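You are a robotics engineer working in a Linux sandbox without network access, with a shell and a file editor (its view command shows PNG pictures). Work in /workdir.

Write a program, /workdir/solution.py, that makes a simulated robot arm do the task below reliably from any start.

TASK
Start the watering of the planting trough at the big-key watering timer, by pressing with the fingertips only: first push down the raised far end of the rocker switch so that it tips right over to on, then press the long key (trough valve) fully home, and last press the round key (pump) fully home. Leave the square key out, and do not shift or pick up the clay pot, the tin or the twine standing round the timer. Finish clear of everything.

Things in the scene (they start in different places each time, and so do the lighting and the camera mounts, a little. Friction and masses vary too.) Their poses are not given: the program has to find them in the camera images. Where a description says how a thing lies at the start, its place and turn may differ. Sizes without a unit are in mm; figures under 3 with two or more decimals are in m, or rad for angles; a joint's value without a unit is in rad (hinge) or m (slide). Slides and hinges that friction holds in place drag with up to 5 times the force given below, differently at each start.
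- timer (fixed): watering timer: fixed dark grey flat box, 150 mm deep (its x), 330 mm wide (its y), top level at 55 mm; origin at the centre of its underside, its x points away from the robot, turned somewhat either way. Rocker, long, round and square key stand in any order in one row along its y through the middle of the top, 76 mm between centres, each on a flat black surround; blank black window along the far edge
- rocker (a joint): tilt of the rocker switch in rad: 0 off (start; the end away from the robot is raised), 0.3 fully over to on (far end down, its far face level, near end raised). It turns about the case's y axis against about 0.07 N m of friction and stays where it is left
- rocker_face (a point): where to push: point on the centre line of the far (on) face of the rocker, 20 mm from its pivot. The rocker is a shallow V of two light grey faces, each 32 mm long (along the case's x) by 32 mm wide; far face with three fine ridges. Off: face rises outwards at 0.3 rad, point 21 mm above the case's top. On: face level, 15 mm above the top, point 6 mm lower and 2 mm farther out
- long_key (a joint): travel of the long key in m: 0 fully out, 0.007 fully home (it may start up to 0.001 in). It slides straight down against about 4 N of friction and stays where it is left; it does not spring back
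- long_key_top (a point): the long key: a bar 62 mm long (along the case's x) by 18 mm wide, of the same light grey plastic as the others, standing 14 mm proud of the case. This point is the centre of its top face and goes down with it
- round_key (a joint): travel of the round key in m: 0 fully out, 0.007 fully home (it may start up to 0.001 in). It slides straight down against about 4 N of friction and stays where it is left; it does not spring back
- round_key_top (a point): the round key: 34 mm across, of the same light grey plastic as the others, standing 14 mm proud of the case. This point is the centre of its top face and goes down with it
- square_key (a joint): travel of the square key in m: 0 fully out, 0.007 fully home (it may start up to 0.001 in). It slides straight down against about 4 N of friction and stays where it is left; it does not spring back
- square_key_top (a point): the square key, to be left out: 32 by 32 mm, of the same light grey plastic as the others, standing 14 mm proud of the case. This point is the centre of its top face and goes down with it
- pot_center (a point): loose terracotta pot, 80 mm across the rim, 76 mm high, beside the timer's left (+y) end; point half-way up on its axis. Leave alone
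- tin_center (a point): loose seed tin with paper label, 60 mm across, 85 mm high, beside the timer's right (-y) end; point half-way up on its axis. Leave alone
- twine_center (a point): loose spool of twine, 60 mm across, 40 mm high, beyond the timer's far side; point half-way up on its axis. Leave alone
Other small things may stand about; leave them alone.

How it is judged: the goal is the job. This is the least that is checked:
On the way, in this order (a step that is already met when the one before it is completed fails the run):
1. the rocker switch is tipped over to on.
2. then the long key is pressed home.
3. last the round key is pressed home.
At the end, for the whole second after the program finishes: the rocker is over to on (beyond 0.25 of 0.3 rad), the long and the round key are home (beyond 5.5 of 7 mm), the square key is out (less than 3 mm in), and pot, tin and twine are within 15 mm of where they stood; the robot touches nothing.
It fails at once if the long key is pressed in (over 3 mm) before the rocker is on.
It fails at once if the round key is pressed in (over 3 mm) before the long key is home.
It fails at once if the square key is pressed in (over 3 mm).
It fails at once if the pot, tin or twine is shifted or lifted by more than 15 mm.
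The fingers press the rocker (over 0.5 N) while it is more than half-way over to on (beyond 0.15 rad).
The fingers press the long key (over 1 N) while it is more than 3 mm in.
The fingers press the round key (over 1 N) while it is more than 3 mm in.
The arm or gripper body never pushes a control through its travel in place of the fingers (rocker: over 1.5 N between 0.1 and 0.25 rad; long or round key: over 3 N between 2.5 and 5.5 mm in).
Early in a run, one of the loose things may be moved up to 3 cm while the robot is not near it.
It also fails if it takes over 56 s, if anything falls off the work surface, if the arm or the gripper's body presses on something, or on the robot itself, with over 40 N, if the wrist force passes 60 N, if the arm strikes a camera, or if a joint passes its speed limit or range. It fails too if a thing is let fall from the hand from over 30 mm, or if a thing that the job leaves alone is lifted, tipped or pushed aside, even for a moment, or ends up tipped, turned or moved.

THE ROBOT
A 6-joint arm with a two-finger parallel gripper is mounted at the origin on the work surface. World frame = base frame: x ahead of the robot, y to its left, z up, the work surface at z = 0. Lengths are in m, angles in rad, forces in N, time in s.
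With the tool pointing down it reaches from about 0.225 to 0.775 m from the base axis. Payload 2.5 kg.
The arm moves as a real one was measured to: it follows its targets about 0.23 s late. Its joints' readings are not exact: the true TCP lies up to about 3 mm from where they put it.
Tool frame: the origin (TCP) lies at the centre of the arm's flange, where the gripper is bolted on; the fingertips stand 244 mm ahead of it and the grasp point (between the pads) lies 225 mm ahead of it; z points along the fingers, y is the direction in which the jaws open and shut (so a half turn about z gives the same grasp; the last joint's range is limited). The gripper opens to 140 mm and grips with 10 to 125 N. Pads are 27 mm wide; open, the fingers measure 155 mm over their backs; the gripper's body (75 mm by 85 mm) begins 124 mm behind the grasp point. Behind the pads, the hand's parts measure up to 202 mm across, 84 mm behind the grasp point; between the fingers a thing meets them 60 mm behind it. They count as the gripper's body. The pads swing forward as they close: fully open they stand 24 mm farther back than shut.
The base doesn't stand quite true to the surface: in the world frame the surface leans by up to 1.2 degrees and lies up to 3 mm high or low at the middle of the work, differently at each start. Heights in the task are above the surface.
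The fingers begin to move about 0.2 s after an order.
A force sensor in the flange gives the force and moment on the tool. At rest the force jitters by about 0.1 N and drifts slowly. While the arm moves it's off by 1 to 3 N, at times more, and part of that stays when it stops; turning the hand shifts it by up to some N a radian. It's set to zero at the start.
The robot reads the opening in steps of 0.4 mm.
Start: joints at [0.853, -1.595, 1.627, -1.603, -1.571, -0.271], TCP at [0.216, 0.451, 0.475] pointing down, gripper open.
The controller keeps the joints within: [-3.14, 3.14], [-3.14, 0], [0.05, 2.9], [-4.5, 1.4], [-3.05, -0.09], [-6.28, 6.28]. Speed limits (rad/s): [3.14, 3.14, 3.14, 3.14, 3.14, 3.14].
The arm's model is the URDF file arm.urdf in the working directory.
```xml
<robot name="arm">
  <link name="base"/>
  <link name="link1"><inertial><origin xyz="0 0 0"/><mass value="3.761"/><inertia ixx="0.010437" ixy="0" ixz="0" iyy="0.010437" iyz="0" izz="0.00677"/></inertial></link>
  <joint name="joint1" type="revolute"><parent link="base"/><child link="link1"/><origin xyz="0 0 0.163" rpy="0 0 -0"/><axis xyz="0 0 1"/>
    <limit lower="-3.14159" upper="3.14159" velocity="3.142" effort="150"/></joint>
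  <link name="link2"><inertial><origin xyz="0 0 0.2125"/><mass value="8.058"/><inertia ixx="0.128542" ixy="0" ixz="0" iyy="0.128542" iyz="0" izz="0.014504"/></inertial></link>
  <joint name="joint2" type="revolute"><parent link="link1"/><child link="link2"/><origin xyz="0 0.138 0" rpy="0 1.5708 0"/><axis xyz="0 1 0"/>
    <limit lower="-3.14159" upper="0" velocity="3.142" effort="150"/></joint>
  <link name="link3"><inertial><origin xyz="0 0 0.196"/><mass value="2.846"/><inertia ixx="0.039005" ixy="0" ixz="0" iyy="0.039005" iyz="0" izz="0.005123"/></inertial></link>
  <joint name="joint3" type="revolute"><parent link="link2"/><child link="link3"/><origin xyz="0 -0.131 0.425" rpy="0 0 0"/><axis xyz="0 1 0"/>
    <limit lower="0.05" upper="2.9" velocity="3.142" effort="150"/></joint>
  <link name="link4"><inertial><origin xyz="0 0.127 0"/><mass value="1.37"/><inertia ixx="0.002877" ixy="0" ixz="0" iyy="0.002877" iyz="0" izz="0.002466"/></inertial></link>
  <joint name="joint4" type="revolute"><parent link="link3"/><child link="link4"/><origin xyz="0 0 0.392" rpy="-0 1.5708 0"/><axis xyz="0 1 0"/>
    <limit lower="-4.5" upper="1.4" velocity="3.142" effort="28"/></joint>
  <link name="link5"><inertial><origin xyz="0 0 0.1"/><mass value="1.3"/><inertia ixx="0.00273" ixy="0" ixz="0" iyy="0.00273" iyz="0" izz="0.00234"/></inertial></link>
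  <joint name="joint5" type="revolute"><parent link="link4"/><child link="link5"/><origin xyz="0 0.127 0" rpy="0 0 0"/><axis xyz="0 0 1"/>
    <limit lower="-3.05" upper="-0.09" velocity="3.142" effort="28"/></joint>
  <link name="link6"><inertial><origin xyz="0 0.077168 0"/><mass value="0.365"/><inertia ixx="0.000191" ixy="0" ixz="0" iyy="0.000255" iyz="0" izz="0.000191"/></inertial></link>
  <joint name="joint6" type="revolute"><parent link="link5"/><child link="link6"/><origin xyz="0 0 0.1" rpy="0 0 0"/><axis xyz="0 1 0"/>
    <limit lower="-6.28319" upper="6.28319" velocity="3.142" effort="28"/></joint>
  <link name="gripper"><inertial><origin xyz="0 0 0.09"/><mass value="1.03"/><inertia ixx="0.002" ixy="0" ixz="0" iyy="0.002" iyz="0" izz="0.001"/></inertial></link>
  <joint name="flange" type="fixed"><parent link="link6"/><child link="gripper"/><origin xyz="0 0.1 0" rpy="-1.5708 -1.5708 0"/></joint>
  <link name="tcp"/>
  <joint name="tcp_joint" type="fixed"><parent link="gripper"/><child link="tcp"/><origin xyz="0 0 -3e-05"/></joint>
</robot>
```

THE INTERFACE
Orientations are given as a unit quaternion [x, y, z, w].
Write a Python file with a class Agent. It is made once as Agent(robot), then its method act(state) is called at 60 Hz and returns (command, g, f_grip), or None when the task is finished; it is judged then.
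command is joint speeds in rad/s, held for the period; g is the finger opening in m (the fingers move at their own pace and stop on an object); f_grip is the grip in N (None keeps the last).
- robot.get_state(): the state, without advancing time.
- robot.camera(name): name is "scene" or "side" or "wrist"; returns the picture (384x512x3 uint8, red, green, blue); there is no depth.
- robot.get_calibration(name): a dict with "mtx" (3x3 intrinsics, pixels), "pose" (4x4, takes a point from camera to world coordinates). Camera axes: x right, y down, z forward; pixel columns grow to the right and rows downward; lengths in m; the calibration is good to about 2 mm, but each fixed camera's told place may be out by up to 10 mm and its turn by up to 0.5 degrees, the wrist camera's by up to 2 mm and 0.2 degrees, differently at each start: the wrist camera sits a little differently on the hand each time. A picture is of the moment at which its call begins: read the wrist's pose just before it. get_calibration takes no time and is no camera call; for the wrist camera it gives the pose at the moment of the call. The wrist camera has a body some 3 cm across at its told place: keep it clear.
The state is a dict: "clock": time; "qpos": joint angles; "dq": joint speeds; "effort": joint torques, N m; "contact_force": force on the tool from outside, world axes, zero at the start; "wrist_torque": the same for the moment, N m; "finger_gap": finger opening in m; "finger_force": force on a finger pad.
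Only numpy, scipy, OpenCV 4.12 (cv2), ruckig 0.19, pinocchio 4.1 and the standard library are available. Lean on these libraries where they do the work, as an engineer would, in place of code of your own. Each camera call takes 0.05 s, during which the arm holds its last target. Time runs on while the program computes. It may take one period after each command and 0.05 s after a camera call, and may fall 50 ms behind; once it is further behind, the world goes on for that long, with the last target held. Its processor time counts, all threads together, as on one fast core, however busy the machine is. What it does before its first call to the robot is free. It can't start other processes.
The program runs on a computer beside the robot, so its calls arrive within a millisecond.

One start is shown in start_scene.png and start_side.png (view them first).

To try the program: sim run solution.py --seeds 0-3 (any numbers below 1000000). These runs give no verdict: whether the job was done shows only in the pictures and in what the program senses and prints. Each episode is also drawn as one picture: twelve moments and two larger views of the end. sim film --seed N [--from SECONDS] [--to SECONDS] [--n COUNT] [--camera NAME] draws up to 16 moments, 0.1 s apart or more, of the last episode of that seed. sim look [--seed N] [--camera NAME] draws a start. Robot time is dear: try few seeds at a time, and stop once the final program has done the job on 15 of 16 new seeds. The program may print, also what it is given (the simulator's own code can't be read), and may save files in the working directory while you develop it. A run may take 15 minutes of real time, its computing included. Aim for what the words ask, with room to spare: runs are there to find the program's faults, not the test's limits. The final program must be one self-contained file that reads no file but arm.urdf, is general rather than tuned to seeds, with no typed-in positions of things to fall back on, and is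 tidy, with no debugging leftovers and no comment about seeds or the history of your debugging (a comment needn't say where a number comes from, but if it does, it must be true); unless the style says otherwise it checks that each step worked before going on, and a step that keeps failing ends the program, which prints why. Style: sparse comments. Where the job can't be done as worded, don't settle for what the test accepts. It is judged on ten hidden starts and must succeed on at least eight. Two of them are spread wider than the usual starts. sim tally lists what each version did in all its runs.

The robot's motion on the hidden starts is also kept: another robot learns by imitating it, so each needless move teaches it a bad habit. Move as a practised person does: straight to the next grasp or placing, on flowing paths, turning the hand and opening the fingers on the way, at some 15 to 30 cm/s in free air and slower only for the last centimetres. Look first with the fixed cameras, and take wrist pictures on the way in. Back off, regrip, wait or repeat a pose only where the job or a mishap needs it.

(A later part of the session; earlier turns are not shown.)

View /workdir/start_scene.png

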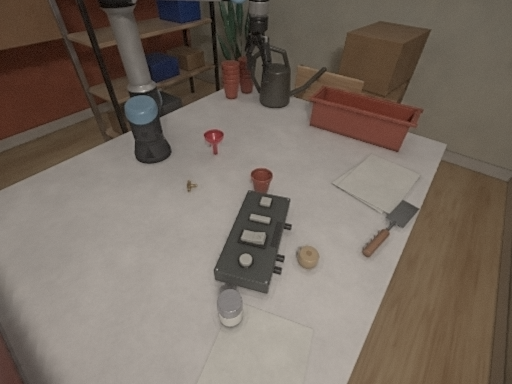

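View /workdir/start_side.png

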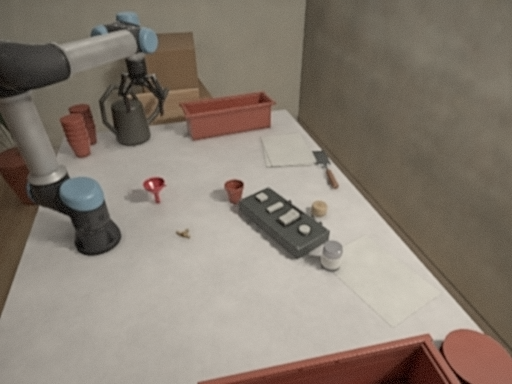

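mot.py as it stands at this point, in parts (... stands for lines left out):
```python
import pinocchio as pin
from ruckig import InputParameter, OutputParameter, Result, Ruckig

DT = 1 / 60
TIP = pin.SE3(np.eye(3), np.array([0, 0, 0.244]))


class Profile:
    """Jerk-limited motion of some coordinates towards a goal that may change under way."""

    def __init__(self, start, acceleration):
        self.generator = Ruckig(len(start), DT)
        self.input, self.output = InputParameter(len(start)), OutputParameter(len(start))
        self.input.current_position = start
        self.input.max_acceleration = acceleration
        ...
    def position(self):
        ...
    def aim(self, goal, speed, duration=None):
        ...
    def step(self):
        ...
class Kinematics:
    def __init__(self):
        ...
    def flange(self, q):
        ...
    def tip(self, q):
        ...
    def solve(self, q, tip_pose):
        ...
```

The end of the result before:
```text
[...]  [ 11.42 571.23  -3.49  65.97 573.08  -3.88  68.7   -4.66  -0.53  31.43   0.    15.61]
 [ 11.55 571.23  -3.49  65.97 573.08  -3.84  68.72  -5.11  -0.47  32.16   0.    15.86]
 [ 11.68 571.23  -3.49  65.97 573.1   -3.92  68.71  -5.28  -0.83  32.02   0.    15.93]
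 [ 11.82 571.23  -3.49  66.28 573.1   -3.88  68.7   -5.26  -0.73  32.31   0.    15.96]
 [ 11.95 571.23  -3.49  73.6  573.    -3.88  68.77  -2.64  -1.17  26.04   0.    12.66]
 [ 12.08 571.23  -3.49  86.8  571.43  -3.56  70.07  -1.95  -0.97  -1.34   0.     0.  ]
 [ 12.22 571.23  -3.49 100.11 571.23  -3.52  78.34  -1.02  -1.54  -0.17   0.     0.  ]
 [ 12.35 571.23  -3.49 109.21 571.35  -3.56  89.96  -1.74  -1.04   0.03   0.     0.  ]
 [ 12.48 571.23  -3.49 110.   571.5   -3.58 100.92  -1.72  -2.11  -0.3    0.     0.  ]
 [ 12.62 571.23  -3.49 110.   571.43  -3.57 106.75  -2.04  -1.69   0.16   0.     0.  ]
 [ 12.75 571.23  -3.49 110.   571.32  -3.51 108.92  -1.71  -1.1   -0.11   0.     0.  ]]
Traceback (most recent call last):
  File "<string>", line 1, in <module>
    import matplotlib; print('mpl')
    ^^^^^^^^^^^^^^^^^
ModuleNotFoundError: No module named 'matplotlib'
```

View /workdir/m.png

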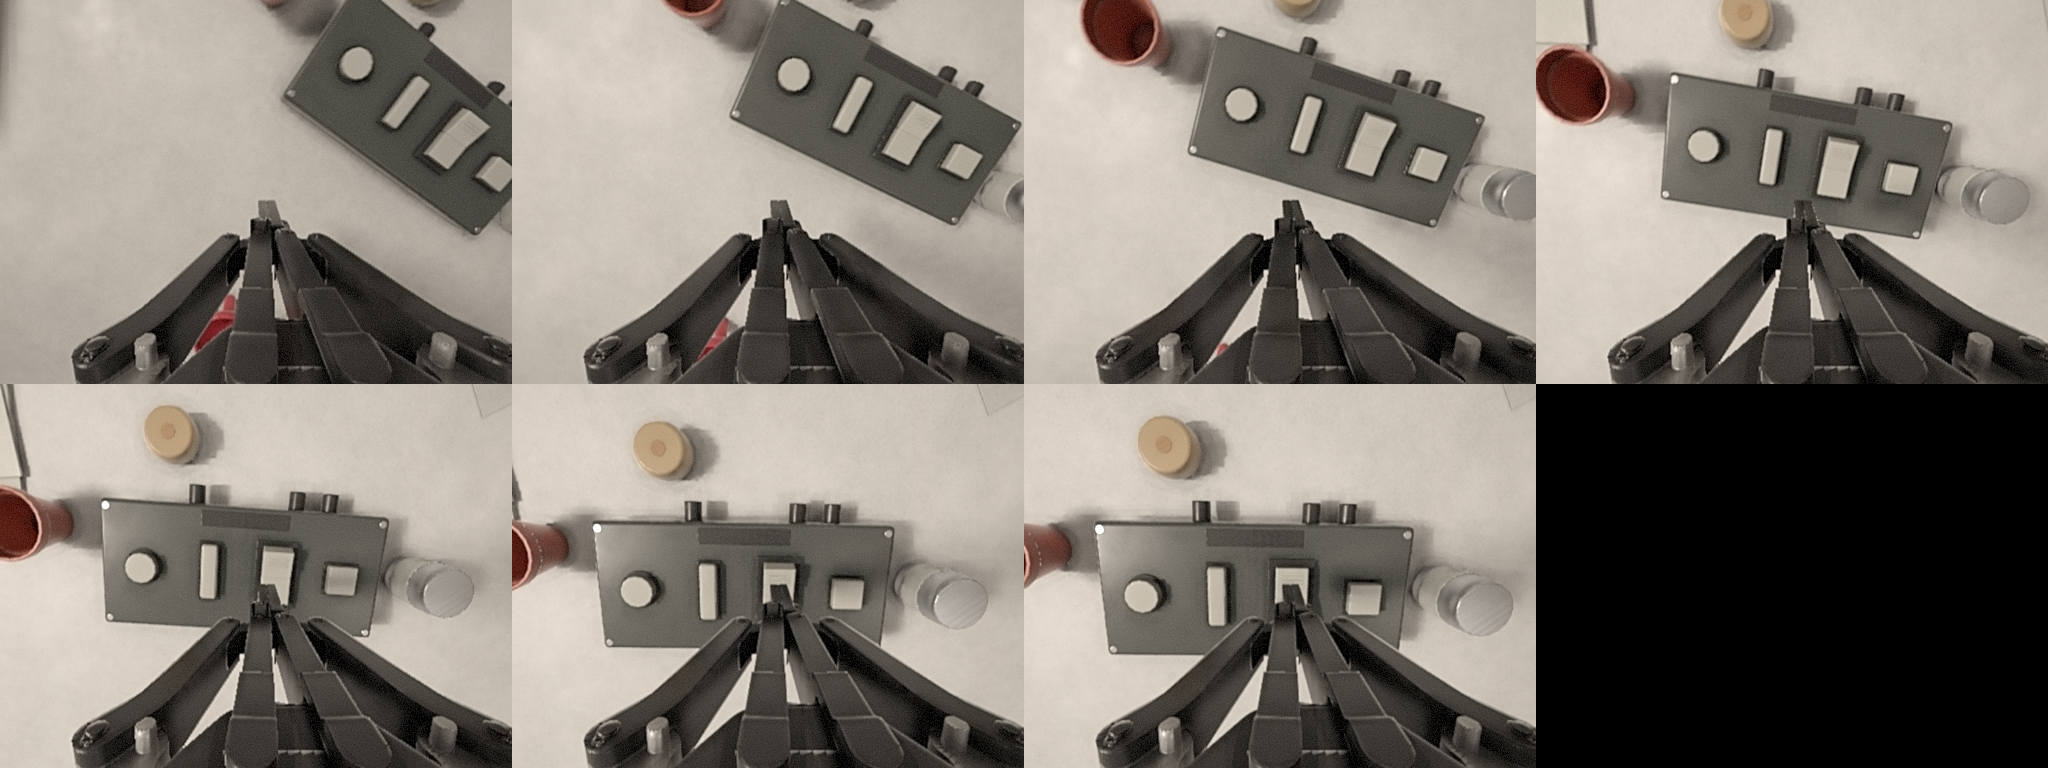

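```bash
cd /workdir; cat > solution.py <<'E'
"""Starts the watering timer: rocker on, long key home, round key home.

The fixed cameras find the row of controls, wrist pictures on the way in refine it,
and the shut fingertips push each control until they feel its end stop.
"""
import cv2
import numpy as np
import pinocchio as pin
from ruckig import InputParameter, OutputParameter, Ruckig, Synchronization
from scipy.ndimage import map_coordinates
from scipy.optimize import least_squares, linear_sum_assignment

DT = 1 / 60
TIP = pin.SE3(np.eye(3), np.array([0, 0, 0.244]))
PAD_EDGE = np.array([0.0135, 0, 0])
GRIP = 60

KEY_TOP = 0.069
SLOTS = 0.076 * np.array([-1.5, -0.5, 0.5, 1.5])
CONTROLS = ("rocker", "long key", "round key", "square key")
ROCKER_TILT = 0.3
# Control, offset from the row, heights of first touch and end stop above the key tops, least travel.
PRESSES = (("rocker", 0.022, 0.0105, 0.001, 0.007),
           ("long key", 0, 0, -0.007, 0.0055),
           ("round key", 0, 0, -0.007, 0.0055))

TRAVEL_SPEED, TURN_SPEED, LIFT_SPEED, PRESS_SPEED = 0.28, 1.2, 0.2, 0.015
APPROACH_HEIGHT, HOP_HEIGHT, CLEAR_HEIGHT = 0.05, 0.03, 0.08
PICTURE_DISTANCES = (0.19, 0.10)
JOINT_STIFFNESS = 6200
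STOP_FORCE, PUSH_FORCE, MAX_FORCE = 25, 34, 40
ATTEMPTS = 3


class Failure(Exception):
    pass


def rectangle(length, width):
    points, normals = [], []
    for sign in (-1, 1):
        for x in np.linspace(0.002 - length / 2, length / 2 - 0.002, round(length / 0.003)):
            points.append((x, sign * width / 2, 0))
            normals.append((0, sign, 0))
        for y in np.linspace(0.002 - width / 2, width / 2 - 0.002, round(width / 0.003)):
            points.append((sign * length / 2, y, 0))
            normals.append((sign, 0, 0))
    return np.array(points), np.array(normals, float)


def control_outlines():
    """Edge points and outward normals of each control's top face, with the rocker off."""
    rocker, rocker_normals = rectangle(0.064, 0.032)
    far = np.maximum(rocker[:, 0], 0)
    rocker[:, 0] -= far * (1 - np.cos(ROCKER_TILT))
    rocker[:, 2] = 0.001 + far * np.sin(ROCKER_TILT)
    angles = np.linspace(0, 2 * np.pi, 40, endpoint=False)
    ring = np.column_stack([np.cos(angles), np.sin(angles), np.zeros_like(angles)])
    return {"rocker": (rocker, rocker_normals), "long key": rectangle(0.062, 0.018),
            "round key": (0.017 * ring, ring), "square key": rectangle(0.032, 0.032)}


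OUTLINES = control_outlines()


def rotation(pose):
    """A pose is [x, y, z, roll, pitch, yaw] of the middle of the row, level with the key tops."""
    return pin.rpy.rpyToMatrix(*pose[3:])


def to_world(pose, points):
    return np.asarray(points) @ rotation(pose).T + pose[:3]


class View:
    def __init__(self, calibration, picture):
        self.centre = calibration["pose"][:3, 3]
        self.matrix = calibration["mtx"] @ np.linalg.inv(calibration["pose"])[:3]
        self.grey = cv2.cvtColor(picture, cv2.COLOR_RGB2GRAY).astype(np.float32)
        self.log_grey = np.log(self.grey + 20)
        self.clear = np.zeros_like(self.grey)
        self.clear[5:-5, 5:-5] = 1

    def project(self, points):
        pixels = points @ self.matrix[:, :3].T + self.matrix[:, 3]
        return pixels[..., :2] / pixels[..., 2:]

    def sample(self, image, points):
        pixels = self.project(points)
        return map_coordinates(image, [pixels[..., 1], pixels[..., 0]], order=1)

    def eye(self, pose):
        return (self.centre - pose[:3]) @ rotation(pose)

    def mask_hand(self, pad_edge):
        """The shut hand hides a wedge of the wrist picture below its tip."""
        half = np.array([(18, -8), (18, 22), (60, 25), (300, 195), (300, 300)])
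        wedge = np.vstack([half, half[::-1] * (-1, 1)]) + self.project(pad_edge)
        cv2.fillPoly(self.clear, [wedge.astype(np.int32)], 0)

    def rectify(self, image, pose, step, half_x, half_y):
        """The plane of the pose seen square on, with its origin at pixel (half_x, half_y)."""
        axes = rotation(pose)[:, :2] * step
        plane = np.vstack([np.column_stack([axes, pose[:3] - axes @ (half_x, half_y)]), (0, 0, 1)])
        return cv2.warpPerspective(image, self.matrix @ plane, (2 * half_x + 1, 2 * half_y + 1),
                                   flags=cv2.INTER_LINEAR | cv2.WARP_INVERSE_MAP,
                                   borderMode=cv2.BORDER_REPLICATE)


def search_row(view):
    """Rough pose of the best row of four light patches on a darker ground ahead of the robot."""
    step, half = 0.0038, 160
    best_score, best_pose = -np.inf, None
    for yaw in np.radians(np.arange(-84, 85, 3)):
        pose = np.array([0.5, 0, KEY_TOP, 0, 0, yaw])
        patch = cv2.blur(view.rectify(view.log_grey, pose, step, half, half), (5, 3))
        around = [np.roll(patch, shift, axis) for shift, axis in ((7, 0), (-7, 0), (12, 1), (-12, 1))]
        contrast = patch - np.maximum.reduce(around)
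        slots = np.array([np.roll(contrast, -round(y / step), 0) for y in SLOTS])
        _, score, _, (col, row) = cv2.minMaxLoc((3 * slots.min(0) + slots.mean(0))[40:-40, 15:-15])
        if score > best_score:
            pose[:3] = to_world(pose, step * np.array([col + 15 - half, row + 40 - half, 0]))
            best_score, best_pose = score, pose
    return best_pose


def match_outlines(view, pose):
    """How well each control's outline fits each slot (up to 1), and at which offset from it."""
    step, half_x, half_y, reach = 0.001, 120, 200, 28
    flat, clear = (view.rectify(image, pose, step, half_x, half_y) for image in (view.log_grey, view.clear))
    gy, gx = np.gradient(cv2.GaussianBlur(flat, (0, 0), 1.0))
    weight = clear / (np.hypot(gx, gy) + 0.03)
    gx, gy = gx * weight, gy * weight
    eye = view.eye(pose)
    scores, offsets = np.zeros((4, 4)), np.zeros((4, 4, 3))
    for c, name in enumerate(CONTROLS):
        outline, normals = OUTLINES[name]
        for s, y in enumerate(SLOTS):
            points = outline + (0, y, 0)
            points = eye + (points - eye) * (eye[2] / (eye[2] - points[:, 2:]))
            cells = np.rint(points[:, :2] / step).astype(int) + (half_x, half_y)
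            total = 0
            for (col, row), (nx, ny, _) in zip(cells, normals):
                window = np.s_[row - reach:row + reach + 1, col - reach:col + reach + 1]
                total = total - nx * gx[window] - ny * gy[window]
            _, scores[c, s], _, at = cv2.minMaxLoc(total / len(cells))
            offsets[c, s, :2] = step * (np.array(at) - reach)
    return scores, offsets


def find_edges(view, pose, points, normals):
    """The outline points that show a light-to-dark edge, their normals and the rays to those edges."""
    sight = view.eye(pose) - points
    # Where a key's side wall is in sight, its foot can be mistaken for the top edge.
    wall_hidden = np.sum(sight * normals, axis=1) < 0.06 * sight[:, 2]
    across = np.linspace(-0.005, 0.005, 41)
    lines = to_world(pose, points[:, None] + across[:, None] * normals[:, None])
    shades = view.sample(view.grey, lines)
    drop = shades[:, :-8] - shades[:, 8:]
    good = wall_hidden & (drop.max(1) > 15) & (view.sample(view.clear, lines).min(1) > 0.5)
    rays = lines[np.arange(len(lines)), drop.argmax(1) + 4] - view.centre
    return points[good], normals[good], rays[good]


class Timer:
    """Pose of the row and order of the controls, from all pictures so far."""

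    def __init__(self, pose, scores):
        self.pose, self.rough_pose = pose, pose.copy()
        self.scores = scores
        self.edges = []
        self.seen = np.zeros(4, bool)

    def place(self, name, x=0.0, z=0.0):
        slots = linear_sum_assignment(-self.scores)[1]
        return to_world(self.pose, (x, SLOTS[slots[CONTROLS.index(name)]], z))

    @property
    def confirmed(self):
        slots = linear_sum_assignment(-self.scores)[1]
        fits = self.scores[:, slots]
        swap_loss = np.add.outer(fits.diagonal(), fits.diagonal()) - fits - fits.T
        return self.seen.sum() >= 3 and swap_loss[np.triu_indices(4, 1)].min() > 0.15

    @staticmethod
    def edge_errors(pose, edges):
        errors = []
        for view, points, normals, rays in edges:
            eye, rays = view.eye(pose), rays @ rotation(pose)
            hits = eye + rays * (points[:, 2:] - eye[2]) / rays[:, 2:]
            errors.append(np.sum((hits - points) * normals, axis=1))
        return np.concatenate(errors)

    def fit(self, start, edges):
        spread = np.array([0.02, 0.02, 0.005, 0.008, 0.004, 0.1])

        def residuals(pose):
            return np.concatenate([self.edge_errors(pose, edges) / 0.0007, (pose - self.rough_pose) / spread])

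        return least_squares(residuals, start, loss="soft_l1", x_scale=spread, ftol=1e-4, max_nfev=12).x

    def refine(self, view):
        """Takes in a wrist picture, unless it shows too little or does not fit."""
        scores, offsets = match_outlines(view, self.pose)
        found = [(c, s) for c, s in zip(*linear_sum_assignment(-(self.scores + scores))) if scores[c, s] > 0.55]
        if len(found) < 2:
            return
        points = np.vstack([OUTLINES[CONTROLS[c]][0] + (0, SLOTS[s], 0) for c, s in found])
        normals = np.vstack([OUTLINES[CONTROLS[c]][1] for c, _ in found])
        controls, slots = np.transpose(found)
        slope, shift = np.polyfit(SLOTS[slots], offsets[controls, slots, 0], 1)
        pose = self.pose.copy()
        pose[:3] = to_world(pose, (shift, offsets[controls, slots, 1].mean(), 0))
        pose[5] -= slope
        for _ in range(2):
            edges = self.edges + [(view, *find_edges(view, pose, points, normals))]
            pose = self.fit(pose, edges)
        close = np.abs(self.edge_errors(pose, edges[-1:])) < 0.0015
        if close.sum() >= 25 and close.mean() > 0.7:
            self.pose, self.edges = pose, edges
            self.scores = self.scores + scores * np.isin(range(4), slots)
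            self.seen[slots] = True


def find_timer(views):
    candidates = []
    for view in views:
        pose = search_row(view)
        matches = {other: match_outlines(other, pose)[0] for other in views}
        scores = sum(matches.values())
        candidates.append((matches[view][linear_sum_assignment(-scores)].mean(), Timer(pose, scores)))
    quality, timer = max(candidates, key=lambda candidate: candidate[0])
    return timer if quality > 0.48 else None


class Profile:
    """Jerk-limited motion of some coordinates towards a goal that may change under way."""

    def __init__(self, start, acceleration):
        self.generator = Ruckig(len(start), DT)
        self.input, self.output = InputParameter(len(start)), OutputParameter(len(start))
        self.input.synchronization = Synchronization.Phase
        self.input.current_position = start
        self.input.max_acceleration = acceleration
        self.input.max_jerk = [8 * a for a in acceleration]
        self.aim(start, np.ones(len(start)))

    @property
    def position(self):
        return np.array(self.input.current_position)

    def aim(self, goal, speed, end_velocity=0.0, duration=None):
        self.input.target_position = list(np.atleast_1d(goal))
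        self.input.target_velocity = [end_velocity] * np.size(goal)
        self.input.max_velocity = list(np.atleast_1d(speed))
        self.input.minimum_duration = duration
        self.time_left = np.inf

    def step(self):
        self.generator.update(self.input, self.output)
        self.output.pass_to_input(self.input)
        self.time_left = max(self.output.trajectory.duration - self.output.time, 0)
        return self.position


class Arm:
    """Steers the fingertips, pointing down: x, y and heading on one profile, height on another."""

    def __init__(self, model, q):
        self.model, self.data = model, model.createData()
        self.frame = model.getFrameId("tcp")
        self.target = np.array(q)
        tip = self.tip(self.target)
        heading = np.arctan2(tip.rotation[1, 0], tip.rotation[0, 0])
        self.plane = Profile([*tip.translation[:2], heading], [0.7, 0.7, 3.0])
        self.height = Profile([tip.translation[2]], [0.8])

    def tip(self, q):
        pin.framesForwardKinematics(self.model, self.data, np.asarray(q))
        return self.data.oMf[self.frame] * TIP

    def compliance(self):
        """How far the joints let the tool give way to an upward force, in m/N."""
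        jacobian = pin.computeFrameJacobian(self.model, self.data, self.target, self.frame, pin.LOCAL_WORLD_ALIGNED)
        return jacobian[2] @ jacobian[2] / JOINT_STIFFNESS

    def head_for(self, point, heading):
        way = np.abs(point[:2] - self.plane.position[:2]) + 1e-6
        speed = TRAVEL_SPEED * way.max() / np.linalg.norm(way)
        self.plane.aim([*point[:2], heading], [speed, speed, TURN_SPEED])

    def step(self):
        (x, y, heading), (z,) = self.plane.step(), self.height.step()
        goal = pin.SE3(pin.rpy.rpyToMatrix(np.pi, 0, heading), np.array([x, y, z]))
        q = previous = self.target
        for _ in range(3):
            error = TIP.act(pin.log6(self.tip(q).actInv(goal))).vector
            jacobian = pin.computeFrameJacobian(self.model, self.data, q, self.frame)
            q = q + np.linalg.solve(jacobian.T @ jacobian + 1e-5 * np.eye(6), jacobian.T @ error)
        self.target = q
        return (q - previous) / DT


class Agent:
    def __init__(self, robot):
        cv2.setNumThreads(1)
        model = pin.buildModelFromUrdf("arm.urdf")
        self.robot = robot
        self.state = robot.get_state()
        self.arm = Arm(model, self.state["qpos"])
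        self.timer = None
        self.script = self.run()

    def act(self, state):
        self.state = state
        try:
            next(self.script)
        except StopIteration:
            return None
        return self.arm.step(), 0.0, GRIP

    @property
    def tip(self):
        return self.arm.tip(self.state["qpos"]).translation.copy()

    def run(self):
        try:
            self.locate()
            yield from self.approach(*PRESSES[0][:2])
            for press in PRESSES:
                yield from self.operate(*press)
            print("Done: rocker on, long key home, round key home.")
        except Failure as failure:
            print(f"Stopped: {failure}.")
        if self.timer:
            self.arm.height.aim(self.timer.pose[2] + CLEAR_HEIGHT, LIFT_SPEED)
            while self.arm.height.time_left > 0:
                yield

    def view(self, camera):
        return View(self.robot.get_calibration(camera), self.robot.camera(camera))

    def locate(self):
        for _ in range(ATTEMPTS):
            self.timer = find_timer([self.view("scene"), self.view("side")])
            if self.timer:
                return
        raise Failure("the fixed cameras do not show the timer")

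    def look(self):
        pad_edge = self.arm.tip(self.state["qpos"]).act(PAD_EDGE)
        view = self.view("wrist")
        view.mask_hand(pad_edge)
        self.timer.refine(view)

    def approach(self, name, x):
        """Sets off for the first control and takes wrist pictures on the way."""
        arm, timer = self.arm, self.timer
        arm.head_for(timer.place(name, x), timer.pose[5])
        yield
        arm.height.aim(timer.pose[2] + APPROACH_HEIGHT, LIFT_SPEED, duration=arm.plane.time_left)
        for distance in PICTURE_DISTANCES:
            while np.linalg.norm((self.tip - timer.place(name, x))[:2]) > distance and arm.plane.time_left > 0:
                yield
            self.look()
            arm.head_for(timer.place(name, x), timer.pose[5])
            yield
        if not timer.confirmed:
            yield from self.survey()

    def survey(self):
        """Looks from the timer's near side, where the hand hides none of the controls."""
        viewpoint = to_world(self.timer.pose, (-0.04, 0, CLEAR_HEIGHT))
        yield from self.move_over(viewpoint)
        while self.arm.plane.time_left > 0 or self.arm.height.time_left > 0:
            yield
        for _ in range(ATTEMPTS):
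            for _ in range(round(0.25 / DT)):
                yield
            self.look()
            if self.timer.confirmed:
                return
        raise Failure("the wrist camera cannot make out the controls")

    def move_over(self, point):
        """Lifts off and swings over to the point; returns in time to curve into a descent."""
        self.arm.height.aim(point[2], LIFT_SPEED)
        while self.arm.height.position[0] < point[2] - HOP_HEIGHT + 0.008:
            yield
        yield from self.arrive(point)

    def arrive(self, point):
        self.arm.head_for(point, self.timer.pose[5])
        while self.arm.plane.time_left > 0.35:
            yield

    def operate(self, name, x, top, stop, least_travel):
        touch = -np.inf
        for attempt in range(ATTEMPTS):
            if attempt:
                yield from self.survey()
            above = self.timer.place(name, x, HOP_HEIGHT)
            yield from self.move_over(above) if self.tip[2] < above[2] else self.arrive(above)
            top_z, stop_z = (self.timer.place(name, x, z)[2] for z in (top, stop))
            touch, home = yield from self.push(top_z, stop_z, least_travel, touch)
            if home:
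                return
            print(f"The {name} was not felt to travel to its stop.")
        raise Failure(f"the {name} would not go home in {ATTEMPTS} presses")

    def push(self, top_z, stop_z, least_travel, touch):
        """Presses down; returns the highest level touched and whether the control ran to its stop."""
        height = self.arm.height
        height.aim(top_z + 0.004, LIFT_SPEED, end_velocity=-PRESS_SPEED)
        free_forces = []
        while height.time_left > DT:
            free_forces.append(self.state["contact_force"][2])
            if free_forces[-1] > STOP_FORCE:
                return touch, False
            yield
        bias, start = np.median(free_forces), self.state["clock"]
        goal = top_z - 0.003
        while True:
            z, force = self.tip[2], self.state["contact_force"][2] - bias
            elapsed = self.state["clock"] - start
            if self.state["finger_force"] > 0.5 or force > 5:
                touch = max(touch, z)
            if force > STOP_FORCE and touch - z > least_travel:
                return touch, True
            if force > MAX_FORCE or z < stop_z - 0.006 or elapsed > 5:
                return touch, False
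            # The arm is a spring, so the target's lead over the fingertips caps the force despite the lag.
            lead = (PUSH_FORCE + 6 * max(elapsed - 2, 0)) * self.arm.compliance()
            goal = min(goal, z - lead)
            height.aim(goal, PRESS_SPEED)
            yield
E
cat > t5.py <<'E'
from solution import *
import pickle,glob,time
cv2.setNumThreads(1)
np.set_printoptions(precision=4,suppress=True,linewidth=150)
L,P,p,sl=pickle.load(open(sorted(glob.glob('data/w_*'))[0],'rb'))
d=pickle.load(open(sorted(glob.glob('data/p_*'))[1],'rb'))
A=Arm(pin.buildModelFromUrdf('arm.urdf'),P[-1][2]['qpos']);print('k',1/A.compliance())
def mk(i):
    v=View(*P[i][:2]);v.mask_hand(A.tip(P[i][2]['qpos']).act(PAD_EDGE));return v
for idx in [[0],[1],[2],[3],[4],[5],[1,2],[1,3],[0,1,2,3,4,5]]:
    t=time.time();T=find_timer([View(*d['scene']),View(*d['side'])]);t0=time.time()-t
    for i in idx: t=time.time();T.refine(mk(i));t=time.time()-t
    e=T.edge_errors(T.pose,T.edges) if T.edges else np.zeros(1)
    print(idx,T.pose,T.seen,T.confirmed,len(e),round(e.mean()*1e3,2),round(e.std()*1e3,2),round(t0,3),round(t,3),T.place('rocker',.022,.001))
v=mk(3);im=P[3][1][...,::-1].copy();im[v.clear<.5,2]=160;im=cv2.resize(im,None,fx=3,fy=3,interpolation=cv2.INTER_CUBIC)
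for n in CONTROLS:
    for u in v.project(T.place(n)+OUTLINES[n][0]@rotation(T.pose).T): cv2.circle(im,tuple(np.rint(u*3+1).astype(int)),1,(0,255,0),-1)
cv2.imwrite('m.png',im)
E
python3 t5.py
```

View /workdir/m.png

```text
k 11475.137995132756
[0] [ 0.5656  0.0302  0.068  -0.0086  0.0015 -0.2428] [ True  True  True  True] True 87 -0.02 0.6 0.212 0.024 [ 0.5779 -0.0119  0.0693]
[1] [ 0.565   0.0307  0.0687  0.0118 -0.0004 -0.2306] [ True  True  True  True] True 108 -0.0 0.52 0.221 0.018 [ 0.5778 -0.0114  0.0693]
[2] [ 0.5648  0.0303  0.0685  0.0148 -0.0002 -0.2306] [ True  True  True  True] True 142 0.02 0.47 0.224 0.019 [ 0.5775 -0.0117  0.069 ]
[3] [ 0.5646  0.0303  0.0678  0.0117  0.0024 -0.2302] [ True  True  True  True] True 155 0.22 0.82 0.228 0.019 [ 0.5774 -0.0117  0.0683]
[4] [ 0.564   0.0306  0.0668  0.0163 -0.0004 -0.2308] [ True  True  True  True] True 93 0.04 0.34 0.223 0.021 [ 0.5767 -0.0115  0.0672]
[5] [ 0.5632  0.0312  0.0664  0.016   0.0004 -0.2307] [ True False  True  True] True 57 -0.04 0.23 0.212 0.021 [ 0.5759 -0.0108  0.0668]
[1, 2] [ 0.5649  0.0305  0.0686  0.0132 -0.0008 -0.2307] [ True  True  True  True] True 250 0.02 0.51 0.206 0.017 [ 0.5776 -0.0115  0.0692]
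[1, 3] [ 0.5649  0.0304  0.0683  0.0116  0.0014 -0.2306] [ True  True  True  True] True 263 0.1 0.73 0.207 0.016 [ 0.5776 -0.0117  0.0688]
[0, 1, 2, 3, 4, 5] [ 0.5648  0.0304  0.0686  0.014   0.0005 -0.2307] [ True  True  True  True] True 644 0.01 0.71 0.204 0.02 [ 0.5775 -0.0116  0.0691]
```

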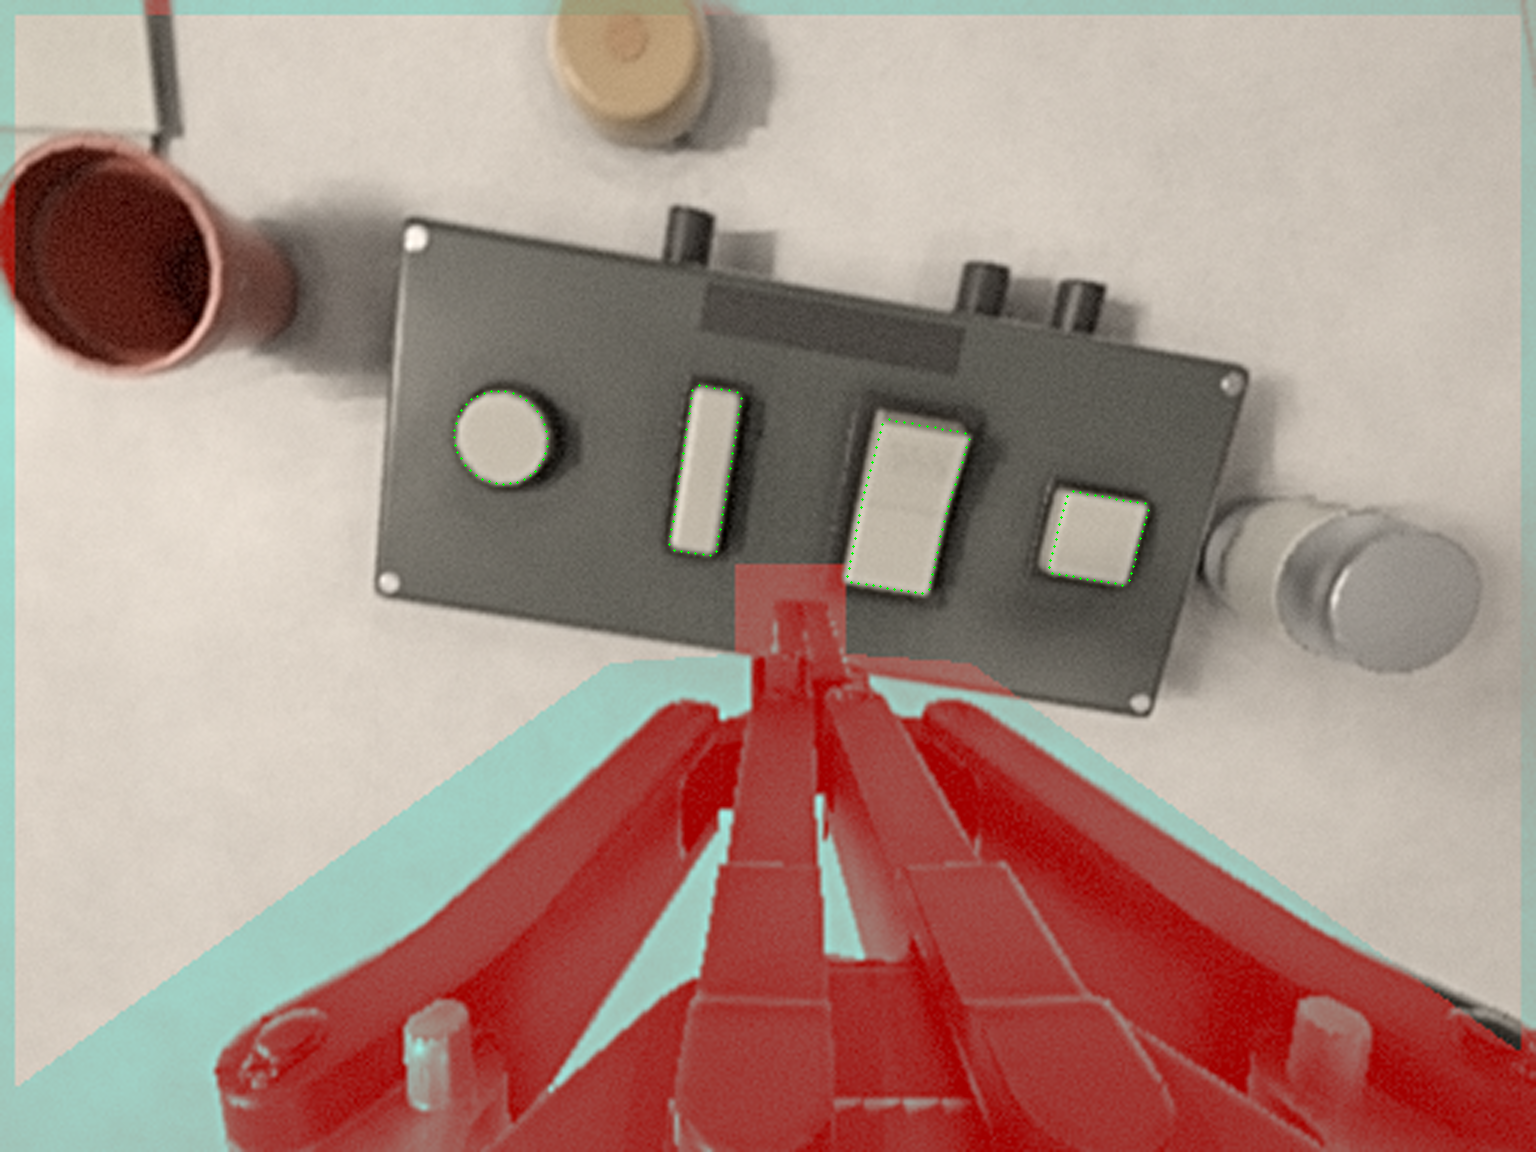

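```bash
cd /workdir; python3 - <<'E'
s=open('solution.py').read()
s=s.replace("""    angles = np.linspace(0, 2""","""    rocker_normals[rocker_normals[:, 0] > 0] = np.cos(ROCKER_TILT), 0, np.sin(ROCKER_TILT)
    angles = np.linspace(0, 2""")
s=s.replace("-0.007, 0.0055)","-0.007, 0.005)")
s=s.replace("""        self.seen = np.zeros(4, bool)
""","""        self.seen = np.zeros(4, bool)
        self.pressed = set()
""")
s=s.replace("""(self.scores + scores))) if scores[c, s] > 0.55]""","""(self.scores + scores)))
                 if scores[c, s] > 0.55 and CONTROLS[c] not in self.pressed]""")
s=s.replace("""            if home:
""","""            if home:
                self.timer.pressed.add(name)
""")
open('solution.py','w').write(s)
E
cat > wrap.txt <<'E'

import pickle,time
_A=Agent
class Agent(_A):
    def __init__(s,r):
        s.log=[];s.pics=[];np.set_printoptions(precision=3,suppress=True,linewidth=150);super().__init__(r)
    def view(s,c):
        cal=s.robot.get_calibration(c);im=s.robot.camera(c);s.pics.append((c,cal,im,s.state));return View(cal,im)
    def locate(s):
        super().locate();print('rough',s.timer.pose,linear_sum_assignment(-s.timer.scores)[1])
    def look(s):
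        super().look();T=s.timer;print('look',round(s.state['clock'],2),T.pose,T.seen*1,T.confirmed,len(T.edges),linear_sum_assignment(-T.scores)[1])
    def push(s,top,stop,lt,touch):
        t,h=yield from super().push(top,stop,lt,touch)
        print(f"push t={s.state['clock']:.2f} touch-top {1e3*(t-top):.1f} travel {1e3*(t-s.tip[2]):.1f} end-stop {1e3*(s.tip[2]-stop):.1f} drag {np.median([l[9] for l in s.log[-130:] if t-.005<l[6]<t-.001 and np.hypot(*(np.array(l[4:6])-s.tip[:2]))<.01] or [0]):.1f}",s.state['contact_force'],h)
        return t,h
    def act(s,st):
        o=super().act(st)
        s.log.append([st['clock'],*s.arm.plane.position[:2],*s.arm.height.position,*s.tip,*st['contact_force'],st['finger_gap'],st['finger_force']])
        if o is None:
            n=f'/workdir/data/r_{time.time_ns()}.pkl';print(n)
            pickle.dump((s.log,s.pics,s.timer and (s.timer.pose,s.timer.scores)),open(n,'wb'))
        return o
E
cat solution.py wrap.txt > dbg.py; sim run dbg.py --seeds 3-4
```

```text
seed 3: ran (13.51 s, 0.17 s of it while the program computed)
  peaks (forces smoothed over 0.04 s; joint_speed as a share of its limit): {'wrist_N': 37.63, 'joint_speed': 0.2}
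  printed:
    rough [ 0.563 -0.03   0.069  0.     0.     0.419] [2 0 3 1]
    look 2.06 [ 0.563 -0.023  0.073  0.025 -0.     0.412] [0 1 1 1] True 1 [2 0 3 1]
    look 2.39 [ 0.564 -0.027  0.068  0.008 -0.003  0.413] [1 1 1 1] True 2 [2 0 3 1]
    push t=4.96 touch-top -1.6 travel 9.7 end-stop -1.8 drag 4.3 [-6.16   1.396 24.773] True
    push t=7.74 touch-top -0.2 travel 7.5 end-stop -0.7 drag 5.9 [-9.63   2.702 24.89 ] True
    push t=11.36 touch-top -2.9 travel 6.9 end-stop -2.8 drag 11.3 [-10.98   -0.859  25.842] True
    Done: rocker on, long key home, round key home.
    /workdir/data/r_1799188404765167989.pkl
seed 4: ran (12.06 s, 0.16 s of it while the program computed)
  peaks (forces smoothed over 0.04 s; joint_speed as a share of its limit): {'wrist_N': 38.28, 'joint_speed': 0.22}
  printed:
    rough [ 0.562 -0.061  0.069  0.     0.    -0.733] [1 0 2 3]
    look 2.38 [ 0.574 -0.064  0.071  0.011 -0.001 -0.71 ] [1 1 1 0] True 1 [1 0 2 3]
    look 2.77 [ 0.574 -0.066  0.068 -0.003 -0.    -0.719] [1 1 1 1] True 2 [1 0 2 3]
    push t=5.39 touch-top 2.9 travel 9.4 end-stop 3.0 drag 11.4 [ 2.226  1.188 25.261] True
    push t=7.49 touch-top 3.8 travel 6.9 end-stop 3.9 drag 12.2 [-5.684 12.329 25.733] True
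    push t=9.96 touch-top 2.1 travel 6.4 end-stop 2.7 drag 12.5 [-9.903  6.837 25.775] True
    Done: rocker on, long key home, round key home.
    /workdir/data/r_1799188404754169993.pkl
seed 3 drawn, picture: /workdir/pics/film_7_3.png
seed 4 drawn, picture: /workdir/pics/film_7_4.png
2 run
```

View /workdir/pics/film_7_3.png

```bash
cd /workdir; cat > t6.py <<'E'
import pickle,sys,numpy as np
np.set_printoptions(precision=1,suppress=True,linewidth=170,threshold=100000)
L,P,_=pickle.load(open(sys.argv[1],'rb'))
L=np.array(L);L[:,:7]*=1e3;print(L[int(sys.argv[2]):int(sys.argv[3]):5][:,[0,1,2,3,4,5,6,7,8,9,11]])
E
python3 t6.py data/r_1799188404765167989.pkl 90 700
```

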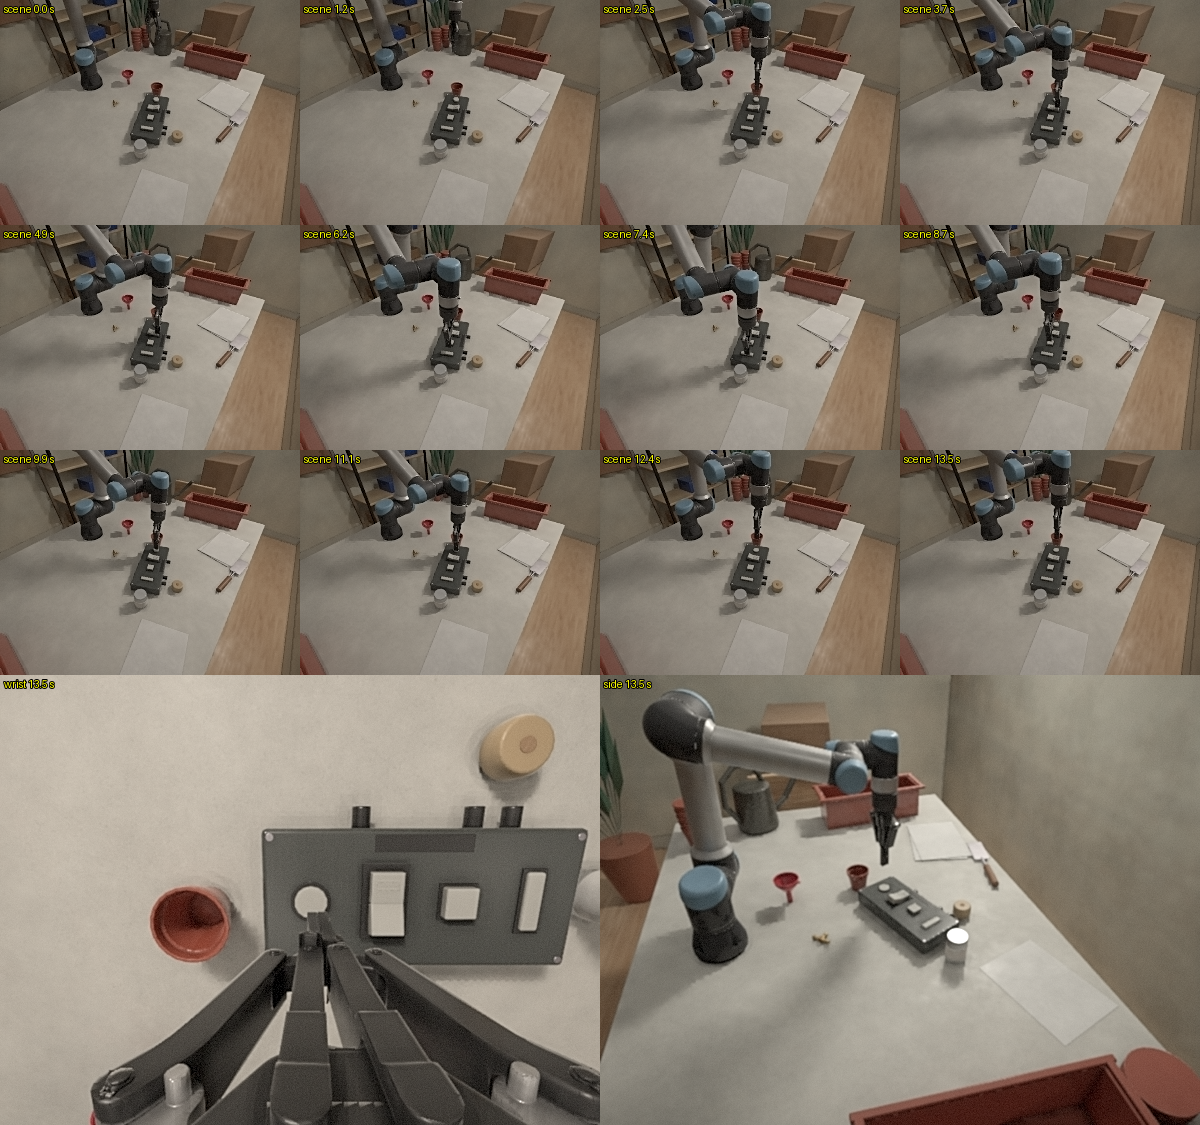

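```text
[[ 1775.    443.9   167.7   160.7   402.7   221.6   172.9     0.4    -0.9    -0.1     0. ]
 [ 1858.3   458.6   149.5   156.6   417.2   203.5   168.7     0.1    -1.9    -0.2     0. ]
 [ 1941.7   473.2   131.4   152.4   431.8   185.3   164.6     1.3    -2.7    -0.6     0. ]
 [ 2025.    487.8   113.2   148.2   446.4   167.2   160.5    -1.     -0.1     0.2     0. ]
 [ 2158.3   502.3    95.3   144.1   469.2   138.6   154.      0.3    -1.7    -0.7     0. ]
 [ 2241.7   516.7    78.2   139.9   480.9   123.7   150.6     0.5    -0.6     0.2     0. ]
 [ 2325.    531.1    60.7   135.8   493.    108.8   147.3     1.     -0.2    -0.3     0. ]
 [ 2458.3   545.3    44.2   131.6   514.     83.2   141.3    -0.1    -1.3     1.      0. ]
 [ 2541.7   557.5    30.5   126.9   525.8    68.8   137.8    -0.4    -1.5     0.2     0. ]
 [ 2625.    565.1    21.4   118.5   536.8    55.7   134.4     1.5    -1.     -1.7     0. ]
 [ 2708.3   568.2    17.1   106.7   547.5    43.2   130.1     0.8    -1.3    -0.5     0. ]
 [ 2791.7   568.9    16.3    94.9   556.2    32.8   123.4     1.2    -2.5     0.3     0. ]
 [ 2875.    568.9    16.3    86.7   562.     25.3   114.4     0.8    -2.7    -0.5     0. ]
 [ 2958.3   568.9    16.3    83.5   565.3    21.    104.5     1.3    -1.8    -1.      0. ]
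 [ 3041.7   568.9    16.3    82.1   567.     18.7    95.9     0.1    -2.     -0.6     0. ]
 [ 3125.    568.9    16.3    80.9   567.9    17.5    89.9    -0.4    -1.     -0.9     0. ]
 [ 3208.3   568.9    16.3    79.6   568.4    16.9    86.1     0.4    -1.6    -0.4     0. ]
 [ 3291.7   568.9    16.3    78.4   568.6    16.5    83.4     0.1    -1.4    -0.7     0. ]
 [ 3375.    568.9    16.3    77.1   568.8    16.4    81.5     0.2    -1.4    -0.5     0. ]
 [ 3458.3   568.9    16.3    75.9   568.8    16.3    79.9     0.     -1.3    -0.4     0. ]
 [ 3541.7   568.9    16.3    75.7   568.8    16.3    78.4     0.1    -0.7    -0.      0. ]
 [ 3625.    568.9    16.3    75.1   568.9    16.2    77.3     0.2    -1.3    -0.8     0. ]
 [ 3708.3   568.9    16.3    74.    569.     16.3    76.7    -0.3    -0.5     2.6     1.5]
 [ 3791.7   568.9    16.3    73.4   569.1    16.4    76.      1.3     0.2     3.3     1.8]
 [ 3875.    568.9    16.3    72.7   569.4    16.4    75.3     2.1     0.8     3.6     2.1]
 [ 3958.3   568.9    16.3    72.    569.6    16.5    74.7     3.5     1.5     4.3     2.2]
 [ 4041.7   568.9    16.3    71.4   569.7    16.6    74.      4.6     1.6     4.7     2.4]
 [ 4125.    568.9    16.3    70.8   569.9    16.6    73.4     4.5     1.8     5.1     2.4]
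 [ 4208.3   568.9    16.3    70.1   569.8    16.6    72.7     4.5     1.4     4.5     2.2]
 [ 4291.7   568.9    16.3    69.4   569.7    16.5    72.      4.5     1.1     4.2     2.1]
 [ 4375.    568.9    16.3    68.7   569.7    16.5    71.4     3.9     0.4     4.3     2. ]
 [ 4458.3   568.9    16.3    68.1   569.7    16.5    70.6     3.2     0.5     4.1     2. ]
 [ 4541.7   568.9    16.3    67.4   569.7    16.4    70.      3.3     0.7     3.8     1.9]
 [ 4625.    568.9    16.3    66.7   569.6    16.4    69.2     3.5     0.9     3.8     1.8]
 [ 4708.3   568.9    16.3    66.    569.6    16.4    68.5     3.6     0.8     3.2     1.8]
 [ 4791.7   568.9    16.3    65.3   569.6    16.4    67.9     3.3     0.6     4.      2.3]
 [ 4875.    568.9    16.3    64.8   569.7    16.4    67.6    -1.9     1.5    16.4     8.3]
 [ 4958.3   568.9    16.3    64.6   569.8    16.3    67.4    -6.2     1.4    24.8    12.5]
 [ 5041.7   568.9    16.3    66.    569.9    16.3    67.4    -8.9     1.7    30.7    15.5]
 [ 5125.    568.9    16.3    72.1   569.9    16.3    67.4    -8.3     1.8    29.2    14.8]
 [ 5208.3   569.     16.2    81.5   569.6    16.4    67.9     1.7     0.7     3.      1.9]
 [ 5291.7   570.9    14.1    90.6   568.8    16.4    70.3     0.8    -1.1    -1.9     0. ]
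 [ 5375.    574.7     7.5    95.9   569.2    16.     76.3     0.6    -1.1    -1.1     0. ]
 [ 5458.3   578.6    -3.9    96.9   570.6    14.2    83.4     0.2    -0.3    -0.1     0. ]
 [ 5541.7   582.5   -20.2    96.9   573.1     9.8    89.3     0.8    -0.3    -1.3     0. ]
 [ 5625.    586.4   -40.8    96.9   576.2     1.6    92.9     0.4    -0.1    -0.      0. ]
 [ 5708.3   590.3   -63.2    96.9   579.8   -10.7    94.9    -0.1     1.1     1.3     0. ]
 [ 5791.7   594.2   -85.2    96.9   583.6   -27.     95.9     0.3    -0.3    -1.1     0. ]
 [ 5875.    598.1  -103.9    96.9   587.6   -46.     96.5    -0.6     1.     -0.9     0. ]
 [ 5958.3   601.9  -117.8    96.3   591.5   -66.     96.7     0.9    -1.1    -0.2     0. ]
 [ 6041.7   605.8  -126.8    92.1   595.4   -84.9    96.8    -0.2    -2.3     0.6     0. ]
 [ 6125.    609.   -131.     84.4   599.2  -101.1    96.1     0.4    -2.8    -0.6     0. ]
 [ 6208.3   609.8  -131.7    76.6   602.9  -113.5    93.4    -0.1    -2.7     0.7     0. ]
 [ 6291.7   609.8  -131.7    72.2   605.8  -121.8    88.4     0.5    -1.3     0.      0. ]
 [ 6375.    609.8  -131.7    70.7   607.6  -126.6    82.5     0.4    -0.8    -1.3     0. ]
 [ 6458.3   609.8  -131.7    69.5   608.6  -129.2    77.7     0.9    -1.4    -0.4     0. ]
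 [ 6541.7   609.8  -131.7    68.2   609.1  -130.4    74.2     0.1    -1.     -0.3     0. ]
 [ 6625.    609.8  -131.7    67.    609.5  -131.1    71.8     0.5    -0.3     0.      0. ]
 [ 6708.3   609.8  -131.7    65.7   609.6  -131.4    69.9     0.3    -0.8    -0.4     0. ]
 [ 6791.7   609.8  -131.7    64.5   609.7  -131.6    68.4     0.3    -0.9    -0.5     0. ]
 [ 6875.    609.8  -131.7    63.9   609.7  -131.7    67.      0.     -1.1    -0.4     0. ]
 [ 6958.3   609.8  -131.7    63.5   609.8  -131.8    66.1    -2.5     0.2     6.      3.1]
 [ 7041.7   609.8  -131.7    62.4   609.8  -131.8    65.3    -2.5    -0.7     6.      3.1]
 [ 7125.    609.8  -131.7    61.6   609.9  -131.7    64.5    -2.2    -0.3     5.5     3.1]
 [ 7208.3   609.8  -131.7    60.8   609.9  -131.8    63.7    -1.8     0.3     6.1     3.1]
 [ 7291.7   609.8  -131.7    59.9   609.9  -131.7    62.8    -2.4    -0.4     5.8     3.1]
 [ 7375.    609.8  -131.7    59.1   609.9  -131.8    62.     -2.4    -0.1     6.3     3.1]
 [ 7458.3   609.8  -131.7    58.3   609.9  -131.7    61.2    -2.4     0.1     5.7     3.1]
 [ 7541.7   609.8  -131.7    57.5   609.9  -131.7    60.3    -1.6     0.1     6.      3.1]
 [ 7625.    609.8  -131.7    56.6   610.   -131.7    59.6    -3.8     0.7    12.4     6.5]
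 [ 7708.3   609.8  -131.7    56.2   610.1  -131.8    59.3    -8.1     2.4    21.8    10.9]
 [ 7791.7   609.8  -131.7    56.3   610.1  -131.8    59.2   -11.9     3.7    29.2    14.8]
 [ 7875.    609.8  -131.7    59.1   610.2  -131.8    59.    -14.      4.4    34.3    17.2]
 [ 7958.3   609.8  -131.7    67.2   610.1  -131.8    59.2   -11.5     3.3    26.4    13.4]
 [ 8041.7   609.8  -131.7    78.5   609.9  -131.7    60.1     0.7    -1.2    -0.9     0. ]
 [ 8125.    609.2  -131.2    89.5   609.7  -131.7    64.2     0.3    -1.6    -1.      0. ]
 [ 8208.3   605.6  -127.5    96.6   609.7  -131.6    71.9    -0.6    -1.7    -1.8     0. ]
 [ 8291.7   598.9  -119.     98.7   609.2  -131.     80.7     0.4    -1.3     0.2     0. ]
 [ 8375.    591.7  -105.6    98.8   606.8  -128.4    88.2     1.     -2.4    -0.      0. ]
 [ 8458.3   584.4   -87.5    98.8   602.5  -122.5    93.2     0.8    -2.      0.      0. ]
 [ 8541.7   577.2   -66.5    98.8   596.9  -112.6    96.      1.2    -2.6    -0.4     0. ]
 [ 8625.    570.    -45.1    98.8   590.6   -98.5    97.5     0.7    -1.9    -0.1     0. ]
 [ 8708.3   562.8   -23.8    98.8   583.9   -81.1    98.3     0.9    -1.5    -0.9     0. ]
 [ 8791.7   555.6    -2.4    98.8   577.1   -61.9    98.7     0.2    -1.4    -0.3     0. ]
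 [ 8875.    548.3    19.     98.8   570.1   -41.5    98.8    -0.2    -2.3    -0.5     0. ]
 [ 8958.3   541.1    39.3    98.8   563.    -20.6    98.9     1.8    -1.8    -0.7     0. ]
 [ 9041.7   533.9    55.9    98.8   555.9     0.3    99.      0.9     0.2    -1.      0. ]
 [ 9125.    526.7    67.7    97.1   548.6    20.6    99.      1.1    -1.8    -0.8     0. ]
 [ 9208.3   520.7    74.6    91.2   541.3    38.5    98.8     0.4    -0.6     0.2     0. ]
 [ 9291.7   518.3    76.9    83.    534.1    53.     97.3    -0.3    -0.8     0.5     0. ]
 [ 9375.    518.2    77.1    76.2   527.9    63.4    93.5    -0.9    -0.2     0.1     0. ]
 [ 9458.3   518.2    77.1    73.3   523.6    69.9    88.     -0.1    -1.1    -0.1     0. ]
 [ 9541.7   518.2    77.1    72.1   521.     73.4    82.4     0.5    -1.2    -0.1     0. ]
 [ 9625.    518.2    77.1    70.8   519.6    75.2    78.      0.3    -1.1    -0.2     0. ]
 [ 9708.3   518.2    77.1    69.6   518.9    76.1    75.1     0.     -1.5    -0.      0. ]
 [ 9791.7   518.2    77.1    68.3   518.6    76.6    72.9     0.2    -0.8    -0.4     0. ]
 [ 9875.    518.2    77.1    67.1   518.4    76.8    71.2     0.2    -1.4    -0.3     0. ]
 [ 9958.3   518.2    77.1    66.    518.3    76.9    69.7     0.2    -1.3    -0.1     0. ]
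 [10041.7   518.2    77.1    65.8   518.2    77.     68.3     0.3    -0.5    -0.3     0. ]
 [10125.    518.2    77.1    65.2   518.2    77.     67.2     0.4    -0.9    -0.3     0. ]
 [10208.3   518.2    77.1    64.2   518.2    77.     66.5     0.4    -1.3    -0.2     0. ]
 [10291.7   518.2    77.1    63.5   518.2    77.     65.8    -0.9    -1.9     5.3     2.8]
 [10375.    518.2    77.1    63.    518.3    77.     65.5    -5.1    -1.4    11.2     5.9]
 [10458.3   518.2    77.1    62.5   518.4    77.     64.9    -5.8    -1.4    11.4     5.9]
 [10541.7   518.2    77.1    61.9   518.4    77.     64.2    -4.9    -0.9    11.9     5.9]
 [10625.    518.2    77.1    61.3   518.4    77.     63.7    -4.8    -1.2    10.8     5.9]
 [10708.3   518.2    77.1    60.7   518.4    77.     63.1    -4.5    -1.2    11.3     5.9]
 [10791.7   518.2    77.1    60.1   518.4    77.     62.5    -4.8    -0.9    11.2     5.9]
 [10875.    518.2    77.1    59.5   518.4    77.     61.9    -4.5    -1.2    11.5     5.9]
 [10958.3   518.2    77.1    59.    518.4    77.     61.3    -4.8    -0.9    11.6     5.9]
 [11041.7   518.2    77.1    58.4   518.4    77.     60.7    -4.5    -1.2    11.6     5.9]
 [11125.    518.2    77.1    57.8   518.4    77.     60.2    -4.1    -0.7    11.2     5.9]
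 [11208.3   518.2    77.1    57.2   518.4    77.     59.5    -4.     -0.9    11.5     5.9]
 [11291.7   518.2    77.1    56.6   518.5    77.     59.2    -8.     -0.9    19.3    10. ]
 [11375.    518.2    77.1    56.6   518.6    77.     58.9   -11.7    -0.7    27.5    14.1]
 [11458.3   518.2    77.1    57.9   518.6    77.     58.8   -14.8    -1.     33.5    17.2]
 [11541.7   518.2    77.1    63.7   518.7    77.     58.9   -14.5    -1.     31.7    16.3]
 [11625.    518.2    77.1    75.1   518.4    77.     59.4    -2.7    -0.6     3.6     2.4]
 [11708.3   518.2    77.1    90.7   518.1    77.     62.3     0.1    -0.7    -1.2     0. ]
 [11791.7   518.2    77.1   107.4   518.1    77.     69.8    -0.4    -1.1    -2.1     0. ]
 [11875.    518.2    77.1   123.7   518.3    77.     81.2     1.     -1.     -1.3     0. ]
 [11958.3   518.2    77.1   137.    518.6    77.     95.      0.6    -0.4    -2.1     0. ]]
```

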